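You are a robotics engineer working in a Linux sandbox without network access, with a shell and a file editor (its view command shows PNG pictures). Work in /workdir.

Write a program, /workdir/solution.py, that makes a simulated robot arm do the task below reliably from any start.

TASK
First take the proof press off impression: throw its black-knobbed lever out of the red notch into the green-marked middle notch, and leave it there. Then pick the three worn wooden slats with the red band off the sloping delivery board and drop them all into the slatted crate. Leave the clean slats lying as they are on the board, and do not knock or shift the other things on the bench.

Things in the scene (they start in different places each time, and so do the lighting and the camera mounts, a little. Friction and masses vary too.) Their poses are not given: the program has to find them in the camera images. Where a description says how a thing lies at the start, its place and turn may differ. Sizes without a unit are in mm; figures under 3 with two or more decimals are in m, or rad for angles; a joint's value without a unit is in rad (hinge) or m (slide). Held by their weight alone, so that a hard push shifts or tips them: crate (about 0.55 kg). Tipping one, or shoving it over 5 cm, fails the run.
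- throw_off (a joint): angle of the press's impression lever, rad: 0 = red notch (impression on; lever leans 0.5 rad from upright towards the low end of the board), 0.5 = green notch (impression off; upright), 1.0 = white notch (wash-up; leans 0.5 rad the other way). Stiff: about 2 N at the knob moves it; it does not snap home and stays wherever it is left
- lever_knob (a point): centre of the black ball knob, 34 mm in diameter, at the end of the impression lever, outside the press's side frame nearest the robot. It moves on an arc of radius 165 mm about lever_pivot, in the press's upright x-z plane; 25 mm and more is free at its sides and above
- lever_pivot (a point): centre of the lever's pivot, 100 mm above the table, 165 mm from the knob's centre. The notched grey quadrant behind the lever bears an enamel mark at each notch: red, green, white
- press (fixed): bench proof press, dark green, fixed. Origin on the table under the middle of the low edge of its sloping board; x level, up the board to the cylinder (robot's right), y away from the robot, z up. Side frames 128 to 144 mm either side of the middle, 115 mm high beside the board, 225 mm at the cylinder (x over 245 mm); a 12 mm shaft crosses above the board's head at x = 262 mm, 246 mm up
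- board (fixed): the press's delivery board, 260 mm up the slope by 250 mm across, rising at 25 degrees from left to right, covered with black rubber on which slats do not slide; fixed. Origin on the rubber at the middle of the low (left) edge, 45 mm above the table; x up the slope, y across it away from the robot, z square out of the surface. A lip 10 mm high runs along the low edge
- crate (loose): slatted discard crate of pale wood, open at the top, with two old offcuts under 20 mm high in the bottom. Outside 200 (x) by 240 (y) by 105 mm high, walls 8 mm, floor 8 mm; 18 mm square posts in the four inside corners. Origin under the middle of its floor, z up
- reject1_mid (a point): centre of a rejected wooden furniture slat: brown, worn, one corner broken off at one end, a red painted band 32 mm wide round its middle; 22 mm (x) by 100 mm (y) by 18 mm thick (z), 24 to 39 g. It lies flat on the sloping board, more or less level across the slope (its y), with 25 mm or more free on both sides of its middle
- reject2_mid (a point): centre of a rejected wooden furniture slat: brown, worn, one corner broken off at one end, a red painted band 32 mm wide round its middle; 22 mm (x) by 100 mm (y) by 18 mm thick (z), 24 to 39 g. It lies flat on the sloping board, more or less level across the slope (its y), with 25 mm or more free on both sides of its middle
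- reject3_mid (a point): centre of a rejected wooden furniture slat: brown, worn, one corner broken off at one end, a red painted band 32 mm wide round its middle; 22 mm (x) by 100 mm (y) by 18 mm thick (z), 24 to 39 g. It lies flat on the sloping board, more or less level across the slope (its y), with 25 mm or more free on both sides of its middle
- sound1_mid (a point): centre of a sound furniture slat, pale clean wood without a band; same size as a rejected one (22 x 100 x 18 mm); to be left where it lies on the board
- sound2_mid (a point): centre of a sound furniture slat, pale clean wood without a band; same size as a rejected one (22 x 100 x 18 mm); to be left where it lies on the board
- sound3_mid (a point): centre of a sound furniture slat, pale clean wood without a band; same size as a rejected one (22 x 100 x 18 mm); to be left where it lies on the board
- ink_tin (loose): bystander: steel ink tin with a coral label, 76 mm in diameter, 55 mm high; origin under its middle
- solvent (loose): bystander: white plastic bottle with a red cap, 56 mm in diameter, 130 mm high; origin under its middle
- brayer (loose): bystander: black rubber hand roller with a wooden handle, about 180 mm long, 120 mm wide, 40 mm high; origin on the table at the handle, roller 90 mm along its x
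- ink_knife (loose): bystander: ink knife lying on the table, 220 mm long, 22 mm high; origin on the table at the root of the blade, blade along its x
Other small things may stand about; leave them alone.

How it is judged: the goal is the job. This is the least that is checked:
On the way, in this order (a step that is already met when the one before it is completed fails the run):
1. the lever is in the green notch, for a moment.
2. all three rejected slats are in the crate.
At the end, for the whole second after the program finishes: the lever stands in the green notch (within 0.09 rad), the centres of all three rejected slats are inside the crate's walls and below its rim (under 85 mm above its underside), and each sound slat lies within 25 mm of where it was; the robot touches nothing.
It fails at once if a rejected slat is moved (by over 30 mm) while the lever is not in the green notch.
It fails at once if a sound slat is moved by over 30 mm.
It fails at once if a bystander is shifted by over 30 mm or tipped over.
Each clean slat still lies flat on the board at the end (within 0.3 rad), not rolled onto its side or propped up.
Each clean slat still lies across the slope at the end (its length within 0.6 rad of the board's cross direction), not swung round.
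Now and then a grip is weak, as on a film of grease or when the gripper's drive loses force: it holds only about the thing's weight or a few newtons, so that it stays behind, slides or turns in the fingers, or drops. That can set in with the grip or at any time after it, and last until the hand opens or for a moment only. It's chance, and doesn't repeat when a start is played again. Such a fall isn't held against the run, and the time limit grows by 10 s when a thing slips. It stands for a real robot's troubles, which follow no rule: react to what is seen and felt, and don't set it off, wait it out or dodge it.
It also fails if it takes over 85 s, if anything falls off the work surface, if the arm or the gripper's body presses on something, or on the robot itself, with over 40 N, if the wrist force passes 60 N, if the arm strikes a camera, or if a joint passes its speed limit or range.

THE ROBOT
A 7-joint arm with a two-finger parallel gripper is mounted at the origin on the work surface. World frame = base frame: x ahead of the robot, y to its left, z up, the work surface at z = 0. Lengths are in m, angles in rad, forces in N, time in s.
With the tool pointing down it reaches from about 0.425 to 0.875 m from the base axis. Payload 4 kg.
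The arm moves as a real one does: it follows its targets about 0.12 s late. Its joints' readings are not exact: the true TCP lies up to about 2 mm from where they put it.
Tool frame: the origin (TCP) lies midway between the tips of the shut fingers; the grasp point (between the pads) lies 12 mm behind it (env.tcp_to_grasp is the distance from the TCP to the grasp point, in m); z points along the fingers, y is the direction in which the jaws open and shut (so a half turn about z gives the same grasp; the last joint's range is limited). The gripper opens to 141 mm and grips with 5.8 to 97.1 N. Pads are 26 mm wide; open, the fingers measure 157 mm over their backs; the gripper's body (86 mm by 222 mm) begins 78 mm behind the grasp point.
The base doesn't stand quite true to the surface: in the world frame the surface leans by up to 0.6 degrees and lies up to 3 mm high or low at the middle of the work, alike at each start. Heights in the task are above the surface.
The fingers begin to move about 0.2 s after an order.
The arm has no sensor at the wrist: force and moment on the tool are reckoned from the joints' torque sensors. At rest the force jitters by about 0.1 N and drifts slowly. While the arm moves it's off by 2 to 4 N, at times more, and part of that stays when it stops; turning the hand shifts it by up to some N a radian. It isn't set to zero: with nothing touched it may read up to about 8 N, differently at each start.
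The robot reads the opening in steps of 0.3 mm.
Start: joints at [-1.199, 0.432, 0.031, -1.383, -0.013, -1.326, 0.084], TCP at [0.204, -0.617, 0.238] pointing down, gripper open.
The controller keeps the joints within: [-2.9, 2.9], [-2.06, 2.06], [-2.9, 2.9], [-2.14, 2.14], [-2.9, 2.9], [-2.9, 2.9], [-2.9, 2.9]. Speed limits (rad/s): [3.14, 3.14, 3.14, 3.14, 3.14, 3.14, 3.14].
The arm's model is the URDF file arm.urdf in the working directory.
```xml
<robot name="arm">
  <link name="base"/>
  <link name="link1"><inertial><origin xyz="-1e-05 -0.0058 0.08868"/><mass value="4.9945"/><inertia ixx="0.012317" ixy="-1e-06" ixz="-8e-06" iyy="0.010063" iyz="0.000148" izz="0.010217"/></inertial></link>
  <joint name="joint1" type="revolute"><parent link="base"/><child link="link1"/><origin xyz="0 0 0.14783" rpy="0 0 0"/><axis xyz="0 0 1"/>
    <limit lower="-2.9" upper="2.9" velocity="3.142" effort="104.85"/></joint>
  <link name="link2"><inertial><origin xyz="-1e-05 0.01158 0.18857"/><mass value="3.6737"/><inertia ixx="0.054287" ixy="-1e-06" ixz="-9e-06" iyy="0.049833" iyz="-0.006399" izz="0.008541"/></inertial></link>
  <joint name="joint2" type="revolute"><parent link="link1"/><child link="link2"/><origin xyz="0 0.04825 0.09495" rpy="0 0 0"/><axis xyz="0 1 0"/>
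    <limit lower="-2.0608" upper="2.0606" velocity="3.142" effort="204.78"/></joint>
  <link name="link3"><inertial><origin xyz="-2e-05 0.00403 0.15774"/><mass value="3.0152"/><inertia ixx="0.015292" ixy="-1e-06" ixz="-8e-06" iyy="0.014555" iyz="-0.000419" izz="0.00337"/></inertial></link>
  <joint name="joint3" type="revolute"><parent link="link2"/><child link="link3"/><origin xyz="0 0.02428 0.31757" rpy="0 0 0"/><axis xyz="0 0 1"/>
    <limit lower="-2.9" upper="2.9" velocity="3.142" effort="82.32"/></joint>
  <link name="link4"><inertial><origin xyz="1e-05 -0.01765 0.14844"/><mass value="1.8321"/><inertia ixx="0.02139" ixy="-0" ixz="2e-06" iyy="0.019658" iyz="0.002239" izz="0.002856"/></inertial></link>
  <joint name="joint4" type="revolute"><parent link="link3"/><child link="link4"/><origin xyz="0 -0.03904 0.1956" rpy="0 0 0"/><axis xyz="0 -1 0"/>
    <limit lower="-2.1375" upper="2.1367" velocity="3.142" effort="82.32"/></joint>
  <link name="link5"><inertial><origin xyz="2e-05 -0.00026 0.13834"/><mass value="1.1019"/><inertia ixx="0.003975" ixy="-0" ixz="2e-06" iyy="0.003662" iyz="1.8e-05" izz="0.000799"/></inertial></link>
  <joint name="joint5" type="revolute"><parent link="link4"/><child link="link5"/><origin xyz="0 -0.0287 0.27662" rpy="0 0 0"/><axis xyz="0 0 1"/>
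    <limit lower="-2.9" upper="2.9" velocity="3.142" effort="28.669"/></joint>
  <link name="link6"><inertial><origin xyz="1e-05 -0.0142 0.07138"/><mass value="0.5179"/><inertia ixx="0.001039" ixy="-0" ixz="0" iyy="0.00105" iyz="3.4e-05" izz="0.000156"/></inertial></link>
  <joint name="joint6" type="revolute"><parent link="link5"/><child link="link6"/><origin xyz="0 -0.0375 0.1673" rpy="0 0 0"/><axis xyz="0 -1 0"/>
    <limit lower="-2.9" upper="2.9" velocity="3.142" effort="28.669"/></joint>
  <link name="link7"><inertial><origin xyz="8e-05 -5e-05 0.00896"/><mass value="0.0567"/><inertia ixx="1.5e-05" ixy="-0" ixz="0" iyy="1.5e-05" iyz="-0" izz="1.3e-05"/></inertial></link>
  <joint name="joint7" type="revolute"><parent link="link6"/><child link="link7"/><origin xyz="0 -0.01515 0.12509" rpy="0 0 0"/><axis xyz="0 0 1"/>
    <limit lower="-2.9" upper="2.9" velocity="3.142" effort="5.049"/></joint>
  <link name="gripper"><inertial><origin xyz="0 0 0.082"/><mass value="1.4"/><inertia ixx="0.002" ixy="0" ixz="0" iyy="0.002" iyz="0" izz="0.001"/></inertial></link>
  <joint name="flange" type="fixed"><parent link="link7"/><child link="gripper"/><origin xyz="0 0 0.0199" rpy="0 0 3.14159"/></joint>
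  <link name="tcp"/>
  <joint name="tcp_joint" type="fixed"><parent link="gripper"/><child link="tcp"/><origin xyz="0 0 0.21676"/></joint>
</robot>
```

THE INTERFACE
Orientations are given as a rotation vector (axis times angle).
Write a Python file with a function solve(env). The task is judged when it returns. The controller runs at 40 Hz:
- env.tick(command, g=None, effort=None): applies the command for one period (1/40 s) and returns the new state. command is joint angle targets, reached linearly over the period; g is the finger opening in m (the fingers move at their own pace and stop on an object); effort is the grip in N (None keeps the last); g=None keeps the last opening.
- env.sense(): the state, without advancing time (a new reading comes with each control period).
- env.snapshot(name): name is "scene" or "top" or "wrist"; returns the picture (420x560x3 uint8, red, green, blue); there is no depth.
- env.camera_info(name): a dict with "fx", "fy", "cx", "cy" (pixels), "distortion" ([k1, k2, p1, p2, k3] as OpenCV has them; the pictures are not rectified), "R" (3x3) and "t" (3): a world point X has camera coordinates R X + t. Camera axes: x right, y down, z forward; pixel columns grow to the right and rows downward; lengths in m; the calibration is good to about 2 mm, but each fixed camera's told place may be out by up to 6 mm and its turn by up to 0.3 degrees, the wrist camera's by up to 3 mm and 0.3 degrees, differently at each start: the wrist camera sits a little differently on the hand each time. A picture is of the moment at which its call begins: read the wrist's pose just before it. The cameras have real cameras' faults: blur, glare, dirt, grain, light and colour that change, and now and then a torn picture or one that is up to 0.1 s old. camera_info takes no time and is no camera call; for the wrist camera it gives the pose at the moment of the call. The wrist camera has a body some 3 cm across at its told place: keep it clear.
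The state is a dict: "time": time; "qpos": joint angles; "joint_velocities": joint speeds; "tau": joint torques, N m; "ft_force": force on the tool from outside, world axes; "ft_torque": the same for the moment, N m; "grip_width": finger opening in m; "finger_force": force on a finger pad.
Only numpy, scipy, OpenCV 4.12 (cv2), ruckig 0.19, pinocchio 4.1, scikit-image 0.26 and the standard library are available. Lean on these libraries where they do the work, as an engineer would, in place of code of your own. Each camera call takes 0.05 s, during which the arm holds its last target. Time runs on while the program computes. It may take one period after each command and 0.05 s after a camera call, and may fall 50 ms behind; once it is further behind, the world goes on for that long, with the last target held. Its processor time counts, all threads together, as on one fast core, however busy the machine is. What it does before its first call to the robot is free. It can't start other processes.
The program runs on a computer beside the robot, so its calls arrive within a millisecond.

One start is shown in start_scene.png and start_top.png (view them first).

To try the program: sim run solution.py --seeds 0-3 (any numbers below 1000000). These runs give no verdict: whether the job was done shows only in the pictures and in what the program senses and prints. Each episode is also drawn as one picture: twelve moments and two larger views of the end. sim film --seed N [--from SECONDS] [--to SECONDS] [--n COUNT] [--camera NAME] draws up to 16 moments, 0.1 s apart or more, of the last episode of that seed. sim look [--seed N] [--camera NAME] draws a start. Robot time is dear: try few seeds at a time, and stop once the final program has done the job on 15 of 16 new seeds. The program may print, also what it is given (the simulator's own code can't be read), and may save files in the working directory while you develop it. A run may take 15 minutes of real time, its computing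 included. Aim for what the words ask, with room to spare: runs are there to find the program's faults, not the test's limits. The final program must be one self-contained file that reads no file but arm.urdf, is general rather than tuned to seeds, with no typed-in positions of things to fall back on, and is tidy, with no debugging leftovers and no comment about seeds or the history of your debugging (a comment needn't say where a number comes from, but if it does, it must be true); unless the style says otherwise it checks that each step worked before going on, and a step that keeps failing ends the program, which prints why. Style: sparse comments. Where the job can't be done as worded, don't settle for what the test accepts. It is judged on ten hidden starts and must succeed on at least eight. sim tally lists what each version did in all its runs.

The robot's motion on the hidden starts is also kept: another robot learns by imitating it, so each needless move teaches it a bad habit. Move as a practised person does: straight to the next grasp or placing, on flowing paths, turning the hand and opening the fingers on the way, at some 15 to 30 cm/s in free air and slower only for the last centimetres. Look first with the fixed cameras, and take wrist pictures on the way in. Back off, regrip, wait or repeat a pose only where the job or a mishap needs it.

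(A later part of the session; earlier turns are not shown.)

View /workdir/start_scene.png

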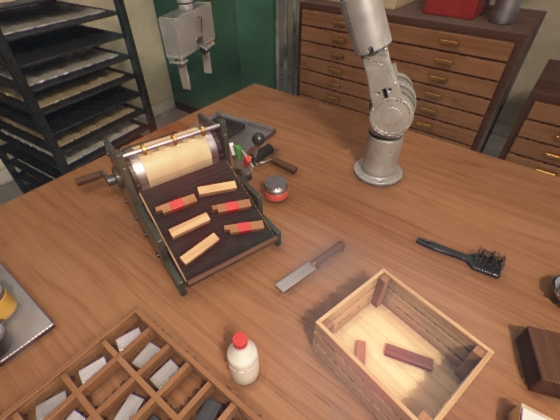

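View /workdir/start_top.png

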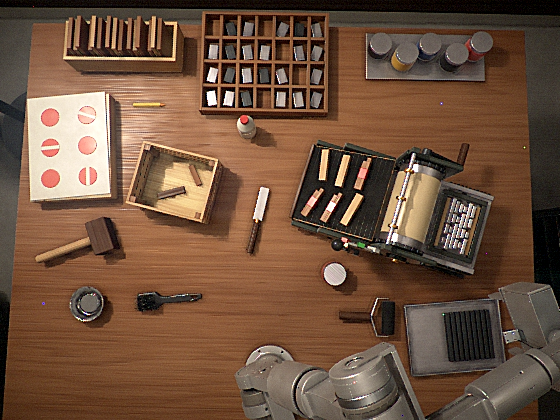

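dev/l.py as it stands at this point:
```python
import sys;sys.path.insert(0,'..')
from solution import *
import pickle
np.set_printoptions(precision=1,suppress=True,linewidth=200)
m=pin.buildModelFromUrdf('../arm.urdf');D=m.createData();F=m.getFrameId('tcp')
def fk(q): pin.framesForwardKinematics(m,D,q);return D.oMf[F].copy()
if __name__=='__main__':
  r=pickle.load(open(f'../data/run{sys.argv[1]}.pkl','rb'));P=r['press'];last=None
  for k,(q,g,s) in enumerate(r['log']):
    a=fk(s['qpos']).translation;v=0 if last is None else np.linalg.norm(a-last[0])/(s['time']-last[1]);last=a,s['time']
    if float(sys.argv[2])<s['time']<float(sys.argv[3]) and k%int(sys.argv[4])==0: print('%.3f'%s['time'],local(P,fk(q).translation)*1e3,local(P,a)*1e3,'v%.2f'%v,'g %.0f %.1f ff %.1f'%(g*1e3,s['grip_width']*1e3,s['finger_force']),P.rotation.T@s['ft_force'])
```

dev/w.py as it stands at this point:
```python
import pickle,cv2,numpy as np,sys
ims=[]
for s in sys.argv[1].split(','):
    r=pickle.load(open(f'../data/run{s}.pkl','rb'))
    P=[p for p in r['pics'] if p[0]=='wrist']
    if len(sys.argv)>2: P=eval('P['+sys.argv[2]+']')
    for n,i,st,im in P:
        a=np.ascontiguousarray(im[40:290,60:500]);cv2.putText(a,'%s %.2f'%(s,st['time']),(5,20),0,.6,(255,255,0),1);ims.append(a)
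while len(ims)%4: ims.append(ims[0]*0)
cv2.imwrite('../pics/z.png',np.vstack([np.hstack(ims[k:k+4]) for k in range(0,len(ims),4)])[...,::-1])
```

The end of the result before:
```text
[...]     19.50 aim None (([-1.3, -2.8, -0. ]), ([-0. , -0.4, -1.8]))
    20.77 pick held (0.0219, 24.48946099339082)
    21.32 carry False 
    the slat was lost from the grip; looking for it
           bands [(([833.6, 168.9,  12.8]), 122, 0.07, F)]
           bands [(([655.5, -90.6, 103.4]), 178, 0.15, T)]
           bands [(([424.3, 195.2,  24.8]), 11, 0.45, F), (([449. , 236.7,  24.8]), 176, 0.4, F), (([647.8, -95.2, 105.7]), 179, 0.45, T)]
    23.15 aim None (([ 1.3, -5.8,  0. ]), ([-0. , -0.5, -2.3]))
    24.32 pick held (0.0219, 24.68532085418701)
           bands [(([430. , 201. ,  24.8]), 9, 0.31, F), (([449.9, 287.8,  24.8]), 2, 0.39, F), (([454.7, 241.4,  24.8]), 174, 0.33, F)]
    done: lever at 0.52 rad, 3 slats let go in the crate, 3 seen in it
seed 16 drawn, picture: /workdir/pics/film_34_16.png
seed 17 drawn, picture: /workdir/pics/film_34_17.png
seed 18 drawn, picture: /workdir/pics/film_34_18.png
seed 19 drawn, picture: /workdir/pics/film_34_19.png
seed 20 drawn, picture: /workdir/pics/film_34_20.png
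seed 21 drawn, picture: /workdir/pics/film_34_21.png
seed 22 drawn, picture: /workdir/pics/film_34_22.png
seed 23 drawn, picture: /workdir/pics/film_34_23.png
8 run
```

```bash
cd /workdir/dev; cat > b.py <<'E'
from l import *
import glob
np.set_printoptions(precision=2)
def job(r):
    class E:
        tcp_to_grasp=.0115
        def sense(s): return s.p[2]
        def camera_info(s,n): return s.p[1]
        def snapshot(s,n): return s.p[3]
    e=E();e.p=r['pics'][0];j=Job(e,m);P=r['pics']
    j.first_views=[View(np.median([p[3] for p in P[k:k+3]],0).astype('u1'),P[k][1]) for k in(0,3)]
    j.press,j.crate,j.cap=r['press'],r['crate'],r['cap']
    j.first_slats=[s.frame.translation for s in find_slats(j.first_views,[planar(*f[0]) for f in find_press(j.first_views)],j.press)]
    return e,j
if __name__=='__main__':
  rows=[];tiles=[]
  for f in sorted(glob.glob('../data/run*.pkl')):
    r=pickle.load(open(f,'rb'));e,j=job(r);P=r['pics']
    for k,p in enumerate(P):
        if p[2]['time']<7: continue
        e.p=p
        if p[0]=='wrist':
            if abs(p[2]['joint_velocities']).max()>.03: continue
            j.arm.state=p[2];v=j.arm.picture();sz=4.
        elif P[k-1][0]!=p[0]:
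            i=dict(p[1]);i['t']=i['t']-i['R']@r['shifts'][p[0]];v=View(np.median([q[3] for q in P[k:k+3]],0).astype('u1'),i);sz=2.
        else: continue
        for s in j.bands(v,sz):
            F=np.nanmean(v.sample(place(s.frame,circle(.005,8))[None])[0],0);u=v.project(s.frame.translation[None])[0]
            t=cv2.resize(cv2.getRectSubPix(p[3],(int(sz*14),)*2,tuple(map(float,u))),(84,84));t=np.uint8(np.clip(t*max(1,200/t.max()),0,255))
            cv2.putText(t,'%.2f %.2f'%(s.redness,F[1]/F[2]),(1,11),0,.42,(255,255,255));cv2.putText(t,p[0][0]+f[11:-4],(1,80),0,.4,(255,255,0));tiles.append((F[1]/F[2],t))
  tiles=[t for _,t in sorted(tiles,key=lambda x:x[0])];print(len(tiles))
  while len(tiles)%20: tiles.append(tiles[0]*0)
  cv2.imwrite('../pics/z.png',np.vstack([np.hstack(tiles[k:k+20]) for k in range(0,len(tiles),20)])[...,::-1])
E
python3 b.py; cp ../pics/z.png ../pics/z2.png; python3 w.py 23,18 -4:; python3 l.py 19 4.1 6.4 3; python3 l.py 23 20.4 21.9 2
```

View /workdir/pics/z2.png

View /workdir/pics/z.png

```text
237
4.233 [ 133.4 -171.6  233.8] [ 130.7 -170.2  233.9] v0.02 g 0 42.3 ff 0.8 [ 5.4 -0.3  2.5]
4.308 [ 133.4 -171.6  233.8] [ 132.7 -170.5  234. ] v0.02 g 0 33.3 ff 15.1 [-1.7 -0.2  6.3]
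4.383 [ 133.4 -171.6  233.8] [ 132.4 -170.5  233.9] v0.00 g 0 33.3 ff 15.0 [ 4.4 -1.2  2.6]
4.458 [ 134.3 -171.6  234.2] [ 132.4 -170.5  233.9] v0.00 g 0 33.3 ff 15.0 [ 4.  -0.5  4.1]
4.533 [ 137.3 -171.6  235.8] [ 132.4 -170.5  233.9] v0.00 g 0 33.3 ff 15.0 [ 0.2 -0.1  6.1]
4.608 [ 142.7 -171.6  238.3] [ 134.  -170.4  234.8] v0.04 g 0 33.3 ff 15.0 [-0.8 -0.2  7.1]
4.683 [ 150.2 -171.6  241.4] [ 138.3 -170.1  237.1] v0.07 g 0 33.3 ff 15.0 [-0.4  1.7  7.5]
4.758 [ 158.3 -171.6  244.3] [ 144.6 -169.8  240.2] v0.10 g 0 33.3 ff 15.0 [-1.7 -1.4 11.5]
4.833 [ 166.5 -171.6  246.7] [ 152.4 -169.4  243.5] v0.11 g 0 33.3 ff 15.0 [-0.8  0.1 13.5]
4.908 [ 174.8 -171.6  248.6] [ 160.5 -169.   246.5] v0.12 g 0 33.3 ff 15.0 [-1.1  0.8 14.9]
4.983 [ 183.2 -171.6  250. ] [ 168.9 -168.6  249.1] v0.12 g 0 33.3 ff 15.0 [-1.   2.  16.7]
5.058 [ 191.2 -171.6  251. ] [ 177.5 -168.2  251.1] v0.12 g 0 33.3 ff 15.0 [-0.7  2.1 16.9]
5.133 [ 197.5 -171.6  251.4] [ 185.9 -167.9  252.7] v0.11 g 0 33.3 ff 15.0 [-0.4  1.4 20.3]
5.208 [ 201.9 -171.6  251.6] [ 193.2 -167.6  253.6] v0.09 g 0 33.3 ff 15.0 [-0.5  1.4 20.3]
5.283 [ 204.4 -171.6  251.6] [ 198.8 -167.4  254.1] v0.07 g 0 33.3 ff 15.0 [ 1.3  4.6 20.6]
5.358 [ 205.  -171.6  251.6] [ 202.3 -167.3  254.4] v0.04 g 0 33.3 ff 15.0 [ 2.   2.4 20.8]
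5.433 [ 205.  -171.6  251.6] [ 204.  -167.3  254.5] v0.02 g 54 33.3 ff 15.0 [ 2.1  3.7 20.9]
5.508 [ 205.  -171.6  251.6] [ 204.5 -167.2  254.5] v0.00 g 54 33.3 ff 15.0 [ 1.3  4.  19.5]
5.583 [ 205.  -171.6  251.6] [ 204.5 -167.2  254.5] v0.00 g 54 33.3 ff 15.0 [ 1.7  4.2 19.4]
5.758 [ 205.  -171.6  251.6] [ 206.3 -171.4  251.7] v0.02 g 54 50.8 ff 0.0 [ 3.8 -0.9  3. ]
5.833 [ 205.1 -171.6  251.8] [ 207.1 -172.2  251.6] v0.01 g 44 53.4 ff 0.0 [ 5.  -1.7  4.5]
5.908 [ 205.8 -171.7  254.8] [ 207.4 -172.7  251.6] v0.01 g 44 53.9 ff 0.0 [ 4.4 -2.3  4. ]
5.983 [ 207.6 -171.7  262.1] [ 206.1 -174.   252. ] v0.03 g 44 53.9 ff 0.0 [ 3.9 -2.1  1.3]
6.058 [ 210.4 -171.8  273.5] [ 205.8 -174.1  256.3] v0.08 g 44 48.2 ff 0.0 [ 2.8 -2.9  1.2]
6.133 [ 213.1 -171.9  284.9] [ 206.7 -172.6  265.4] v0.15 g 44 44.9 ff 0.0 [2.5 0.1 2. ]
6.208 [ 214.7 -171.8  292.2] [ 210.3 -172.1  276.6] v0.15 g 44 44.1 ff 0.0 [ 4.2 -2.5  3.5]
6.283 [ 212.3 -169.8  296.8] [ 213.5 -172.2  285.6] v0.12 g 44 44.1 ff 0.0 [ 2.7 -2.   3.4]
6.358 [ 205.4 -165.4  299.6] [ 217.5 -173.5  291.9] v0.10 g 44 44.1 ff 0.0 [ 4.9 -0.1  3.6]
20.425 [100.2  58.3  98.3] [102.2  58.   99.4] v0.02 g 0 44.1 ff 0.0 [-3.8 -7.7 -0.3]
20.475 [100.2  58.3  98.3] [102.2  58.1  98.9] v0.01 g 0 44.1 ff 0.0 [-3.4 -7.5  0.1]
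20.525 [100.2  58.3  98.3] [101.9  58.1  98.7] v0.01 g 0 44.1 ff 0.0 [-3.7 -7.7  0.8]
20.575 [100.2  58.3  98.3] [101.5  58.2  98.6] v0.01 g 0 41.0 ff 0.0 [-4.  -8.3  0.3]
20.625 [100.2  58.3  98.3] [100.9  58.3  98.5] v0.01 g 0 35.3 ff 0.0 [-4.1 -8.9 -0.4]
20.675 [100.2  58.3  98.3] [100.2  58.3  98.5] v0.02 g 0 28.6 ff 0.0 [-2.9 -8.7 -0.7]
20.725 [100.2  58.3  98.3] [99.3 58.4 98.4] v0.02 g 0 21.9 ff 24.9 [-4.1 -9.5 -0.9]
20.775 [100.2  58.3  98.3] [99.2 58.5 98.3] v0.00 g 0 21.9 ff 24.5 [-4.5 -8.9 -0.9]
20.825 [100.1  58.3  98.5] [99.4 58.5 98.4] v0.00 g 0 21.9 ff 24.5 [-4.5 -9.5  0.4]
20.875 [99.4 58.3 99.9] [99.3 58.5 98.4] v0.00 g 0 21.9 ff 24.5 [-3.9 -9.4  0.2]
20.925 [ 97.9  58.3 103.1] [99.1 58.7 98.3] v0.01 g 0 21.9 ff 14.0 [-3.7 -9.  -0.5]
20.975 [ 95.6  58.3 108.1] [98.7 58.  98.2] v0.03 g 0 21.9 ff 2.8 [-4.2 -6.1 -0.7]
21.025 [ 92.4  58.3 114.9] [98.2 55.9 99.1] v0.05 g 0 21.9 ff 1.9 [-4.4 -7.9 -3. ]
21.075 [ 88.6  58.3 123.1] [ 97.4  55.1 103.2] v0.10 g 0 21.9 ff 1.7 [-2.7 -7.9 -3.8]
21.125 [ 84.8  58.2 131. ] [ 96.   55.7 110.3] v0.16 g 0 11.6 ff 0.0 [-3.5 -7.3 -3.7]
21.175 [ 81.1  57.3 136.3] [ 94.1  56.6 118.7] v0.18 g 0 4.1 ff 0.0 [-5.1 -7.9 -0.9]
21.225 [ 77.8  56.1 139.6] [ 91.7  57.  126.4] v0.16 g 0 1.5 ff 0.0 [-2.8 -6.1 -0.6]
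21.275 [ 75.6  55.1 141.5] [ 87.7  56.6 132.6] v0.15 g 0 0.5 ff 0.0 [-2.9 -8.  -1.3]
21.325 [ 75.1  54.9 141.8] [ 82.8  56.1 136.8] v0.12 g 0 0.5 ff 0.0 [-2.7 -6.5  0.2]
21.375 [ 75.   54.9 142.1] [ 77.9  55.6 139.4] v0.11 g 60 0.5 ff 0.0 [-3.7 -8.1 -1.6]
21.425 [ 74.4  54.9 143.5] [ 72.9  55.3 140.4] v0.10 g 60 0.5 ff 0.0 [-6.5 -6.1 -1.3]
21.475 [ 72.9  54.9 146.6] [ 71.7  55.1 141.2] v0.02 g 60 0.5 ff 0.0 [-5.3 -6.6 -3.1]
21.525 [ 70.6  54.9 151.6] [ 72.4  54.4 143. ] v0.05 g 60 0.5 ff 0.0 [-4.1 -7.3 -2.3]
21.575 [ 67.5  54.9 158.5] [ 72.5  54.1 146.2] v0.07 g 60 3.6 ff 0.0 [-4.  -7.  -4.1]
21.625 [ 63.6  54.9 167. ] [ 72.2  54.  151. ] v0.11 g 60 9.3 ff 0.0 [-4.  -6.6 -3.7]
21.675 [ 59.3  54.9 176.3] [ 71.4  54.1 157.8] v0.15 g 60 15.7 ff 0.0 [-2.5 -7.8 -3.7]
21.725 [ 55.5  54.9 184.6] [ 68.4  54.2 166.1] v0.19 g 60 22.7 ff 0.0 [-2.8 -8.  -1.7]
21.775 [ 52.3  54.9 191.6] [ 63.5  54.8 174.7] v0.20 g 60 29.9 ff 0.0 [-4.4 -7.2 -2.1]
21.825 [ 49.8  54.9 197.2] [ 58.6  55.2 182.8] v0.19 g 60 36.9 ff 0.0 [-3.7 -6.4 -2.5]
21.875 [ 47.8  54.9 201.4] [ 53.6  55.4 190. ] v0.17 g 60 44.1 ff 0.0 [-4.  -7.  -1.8]
```

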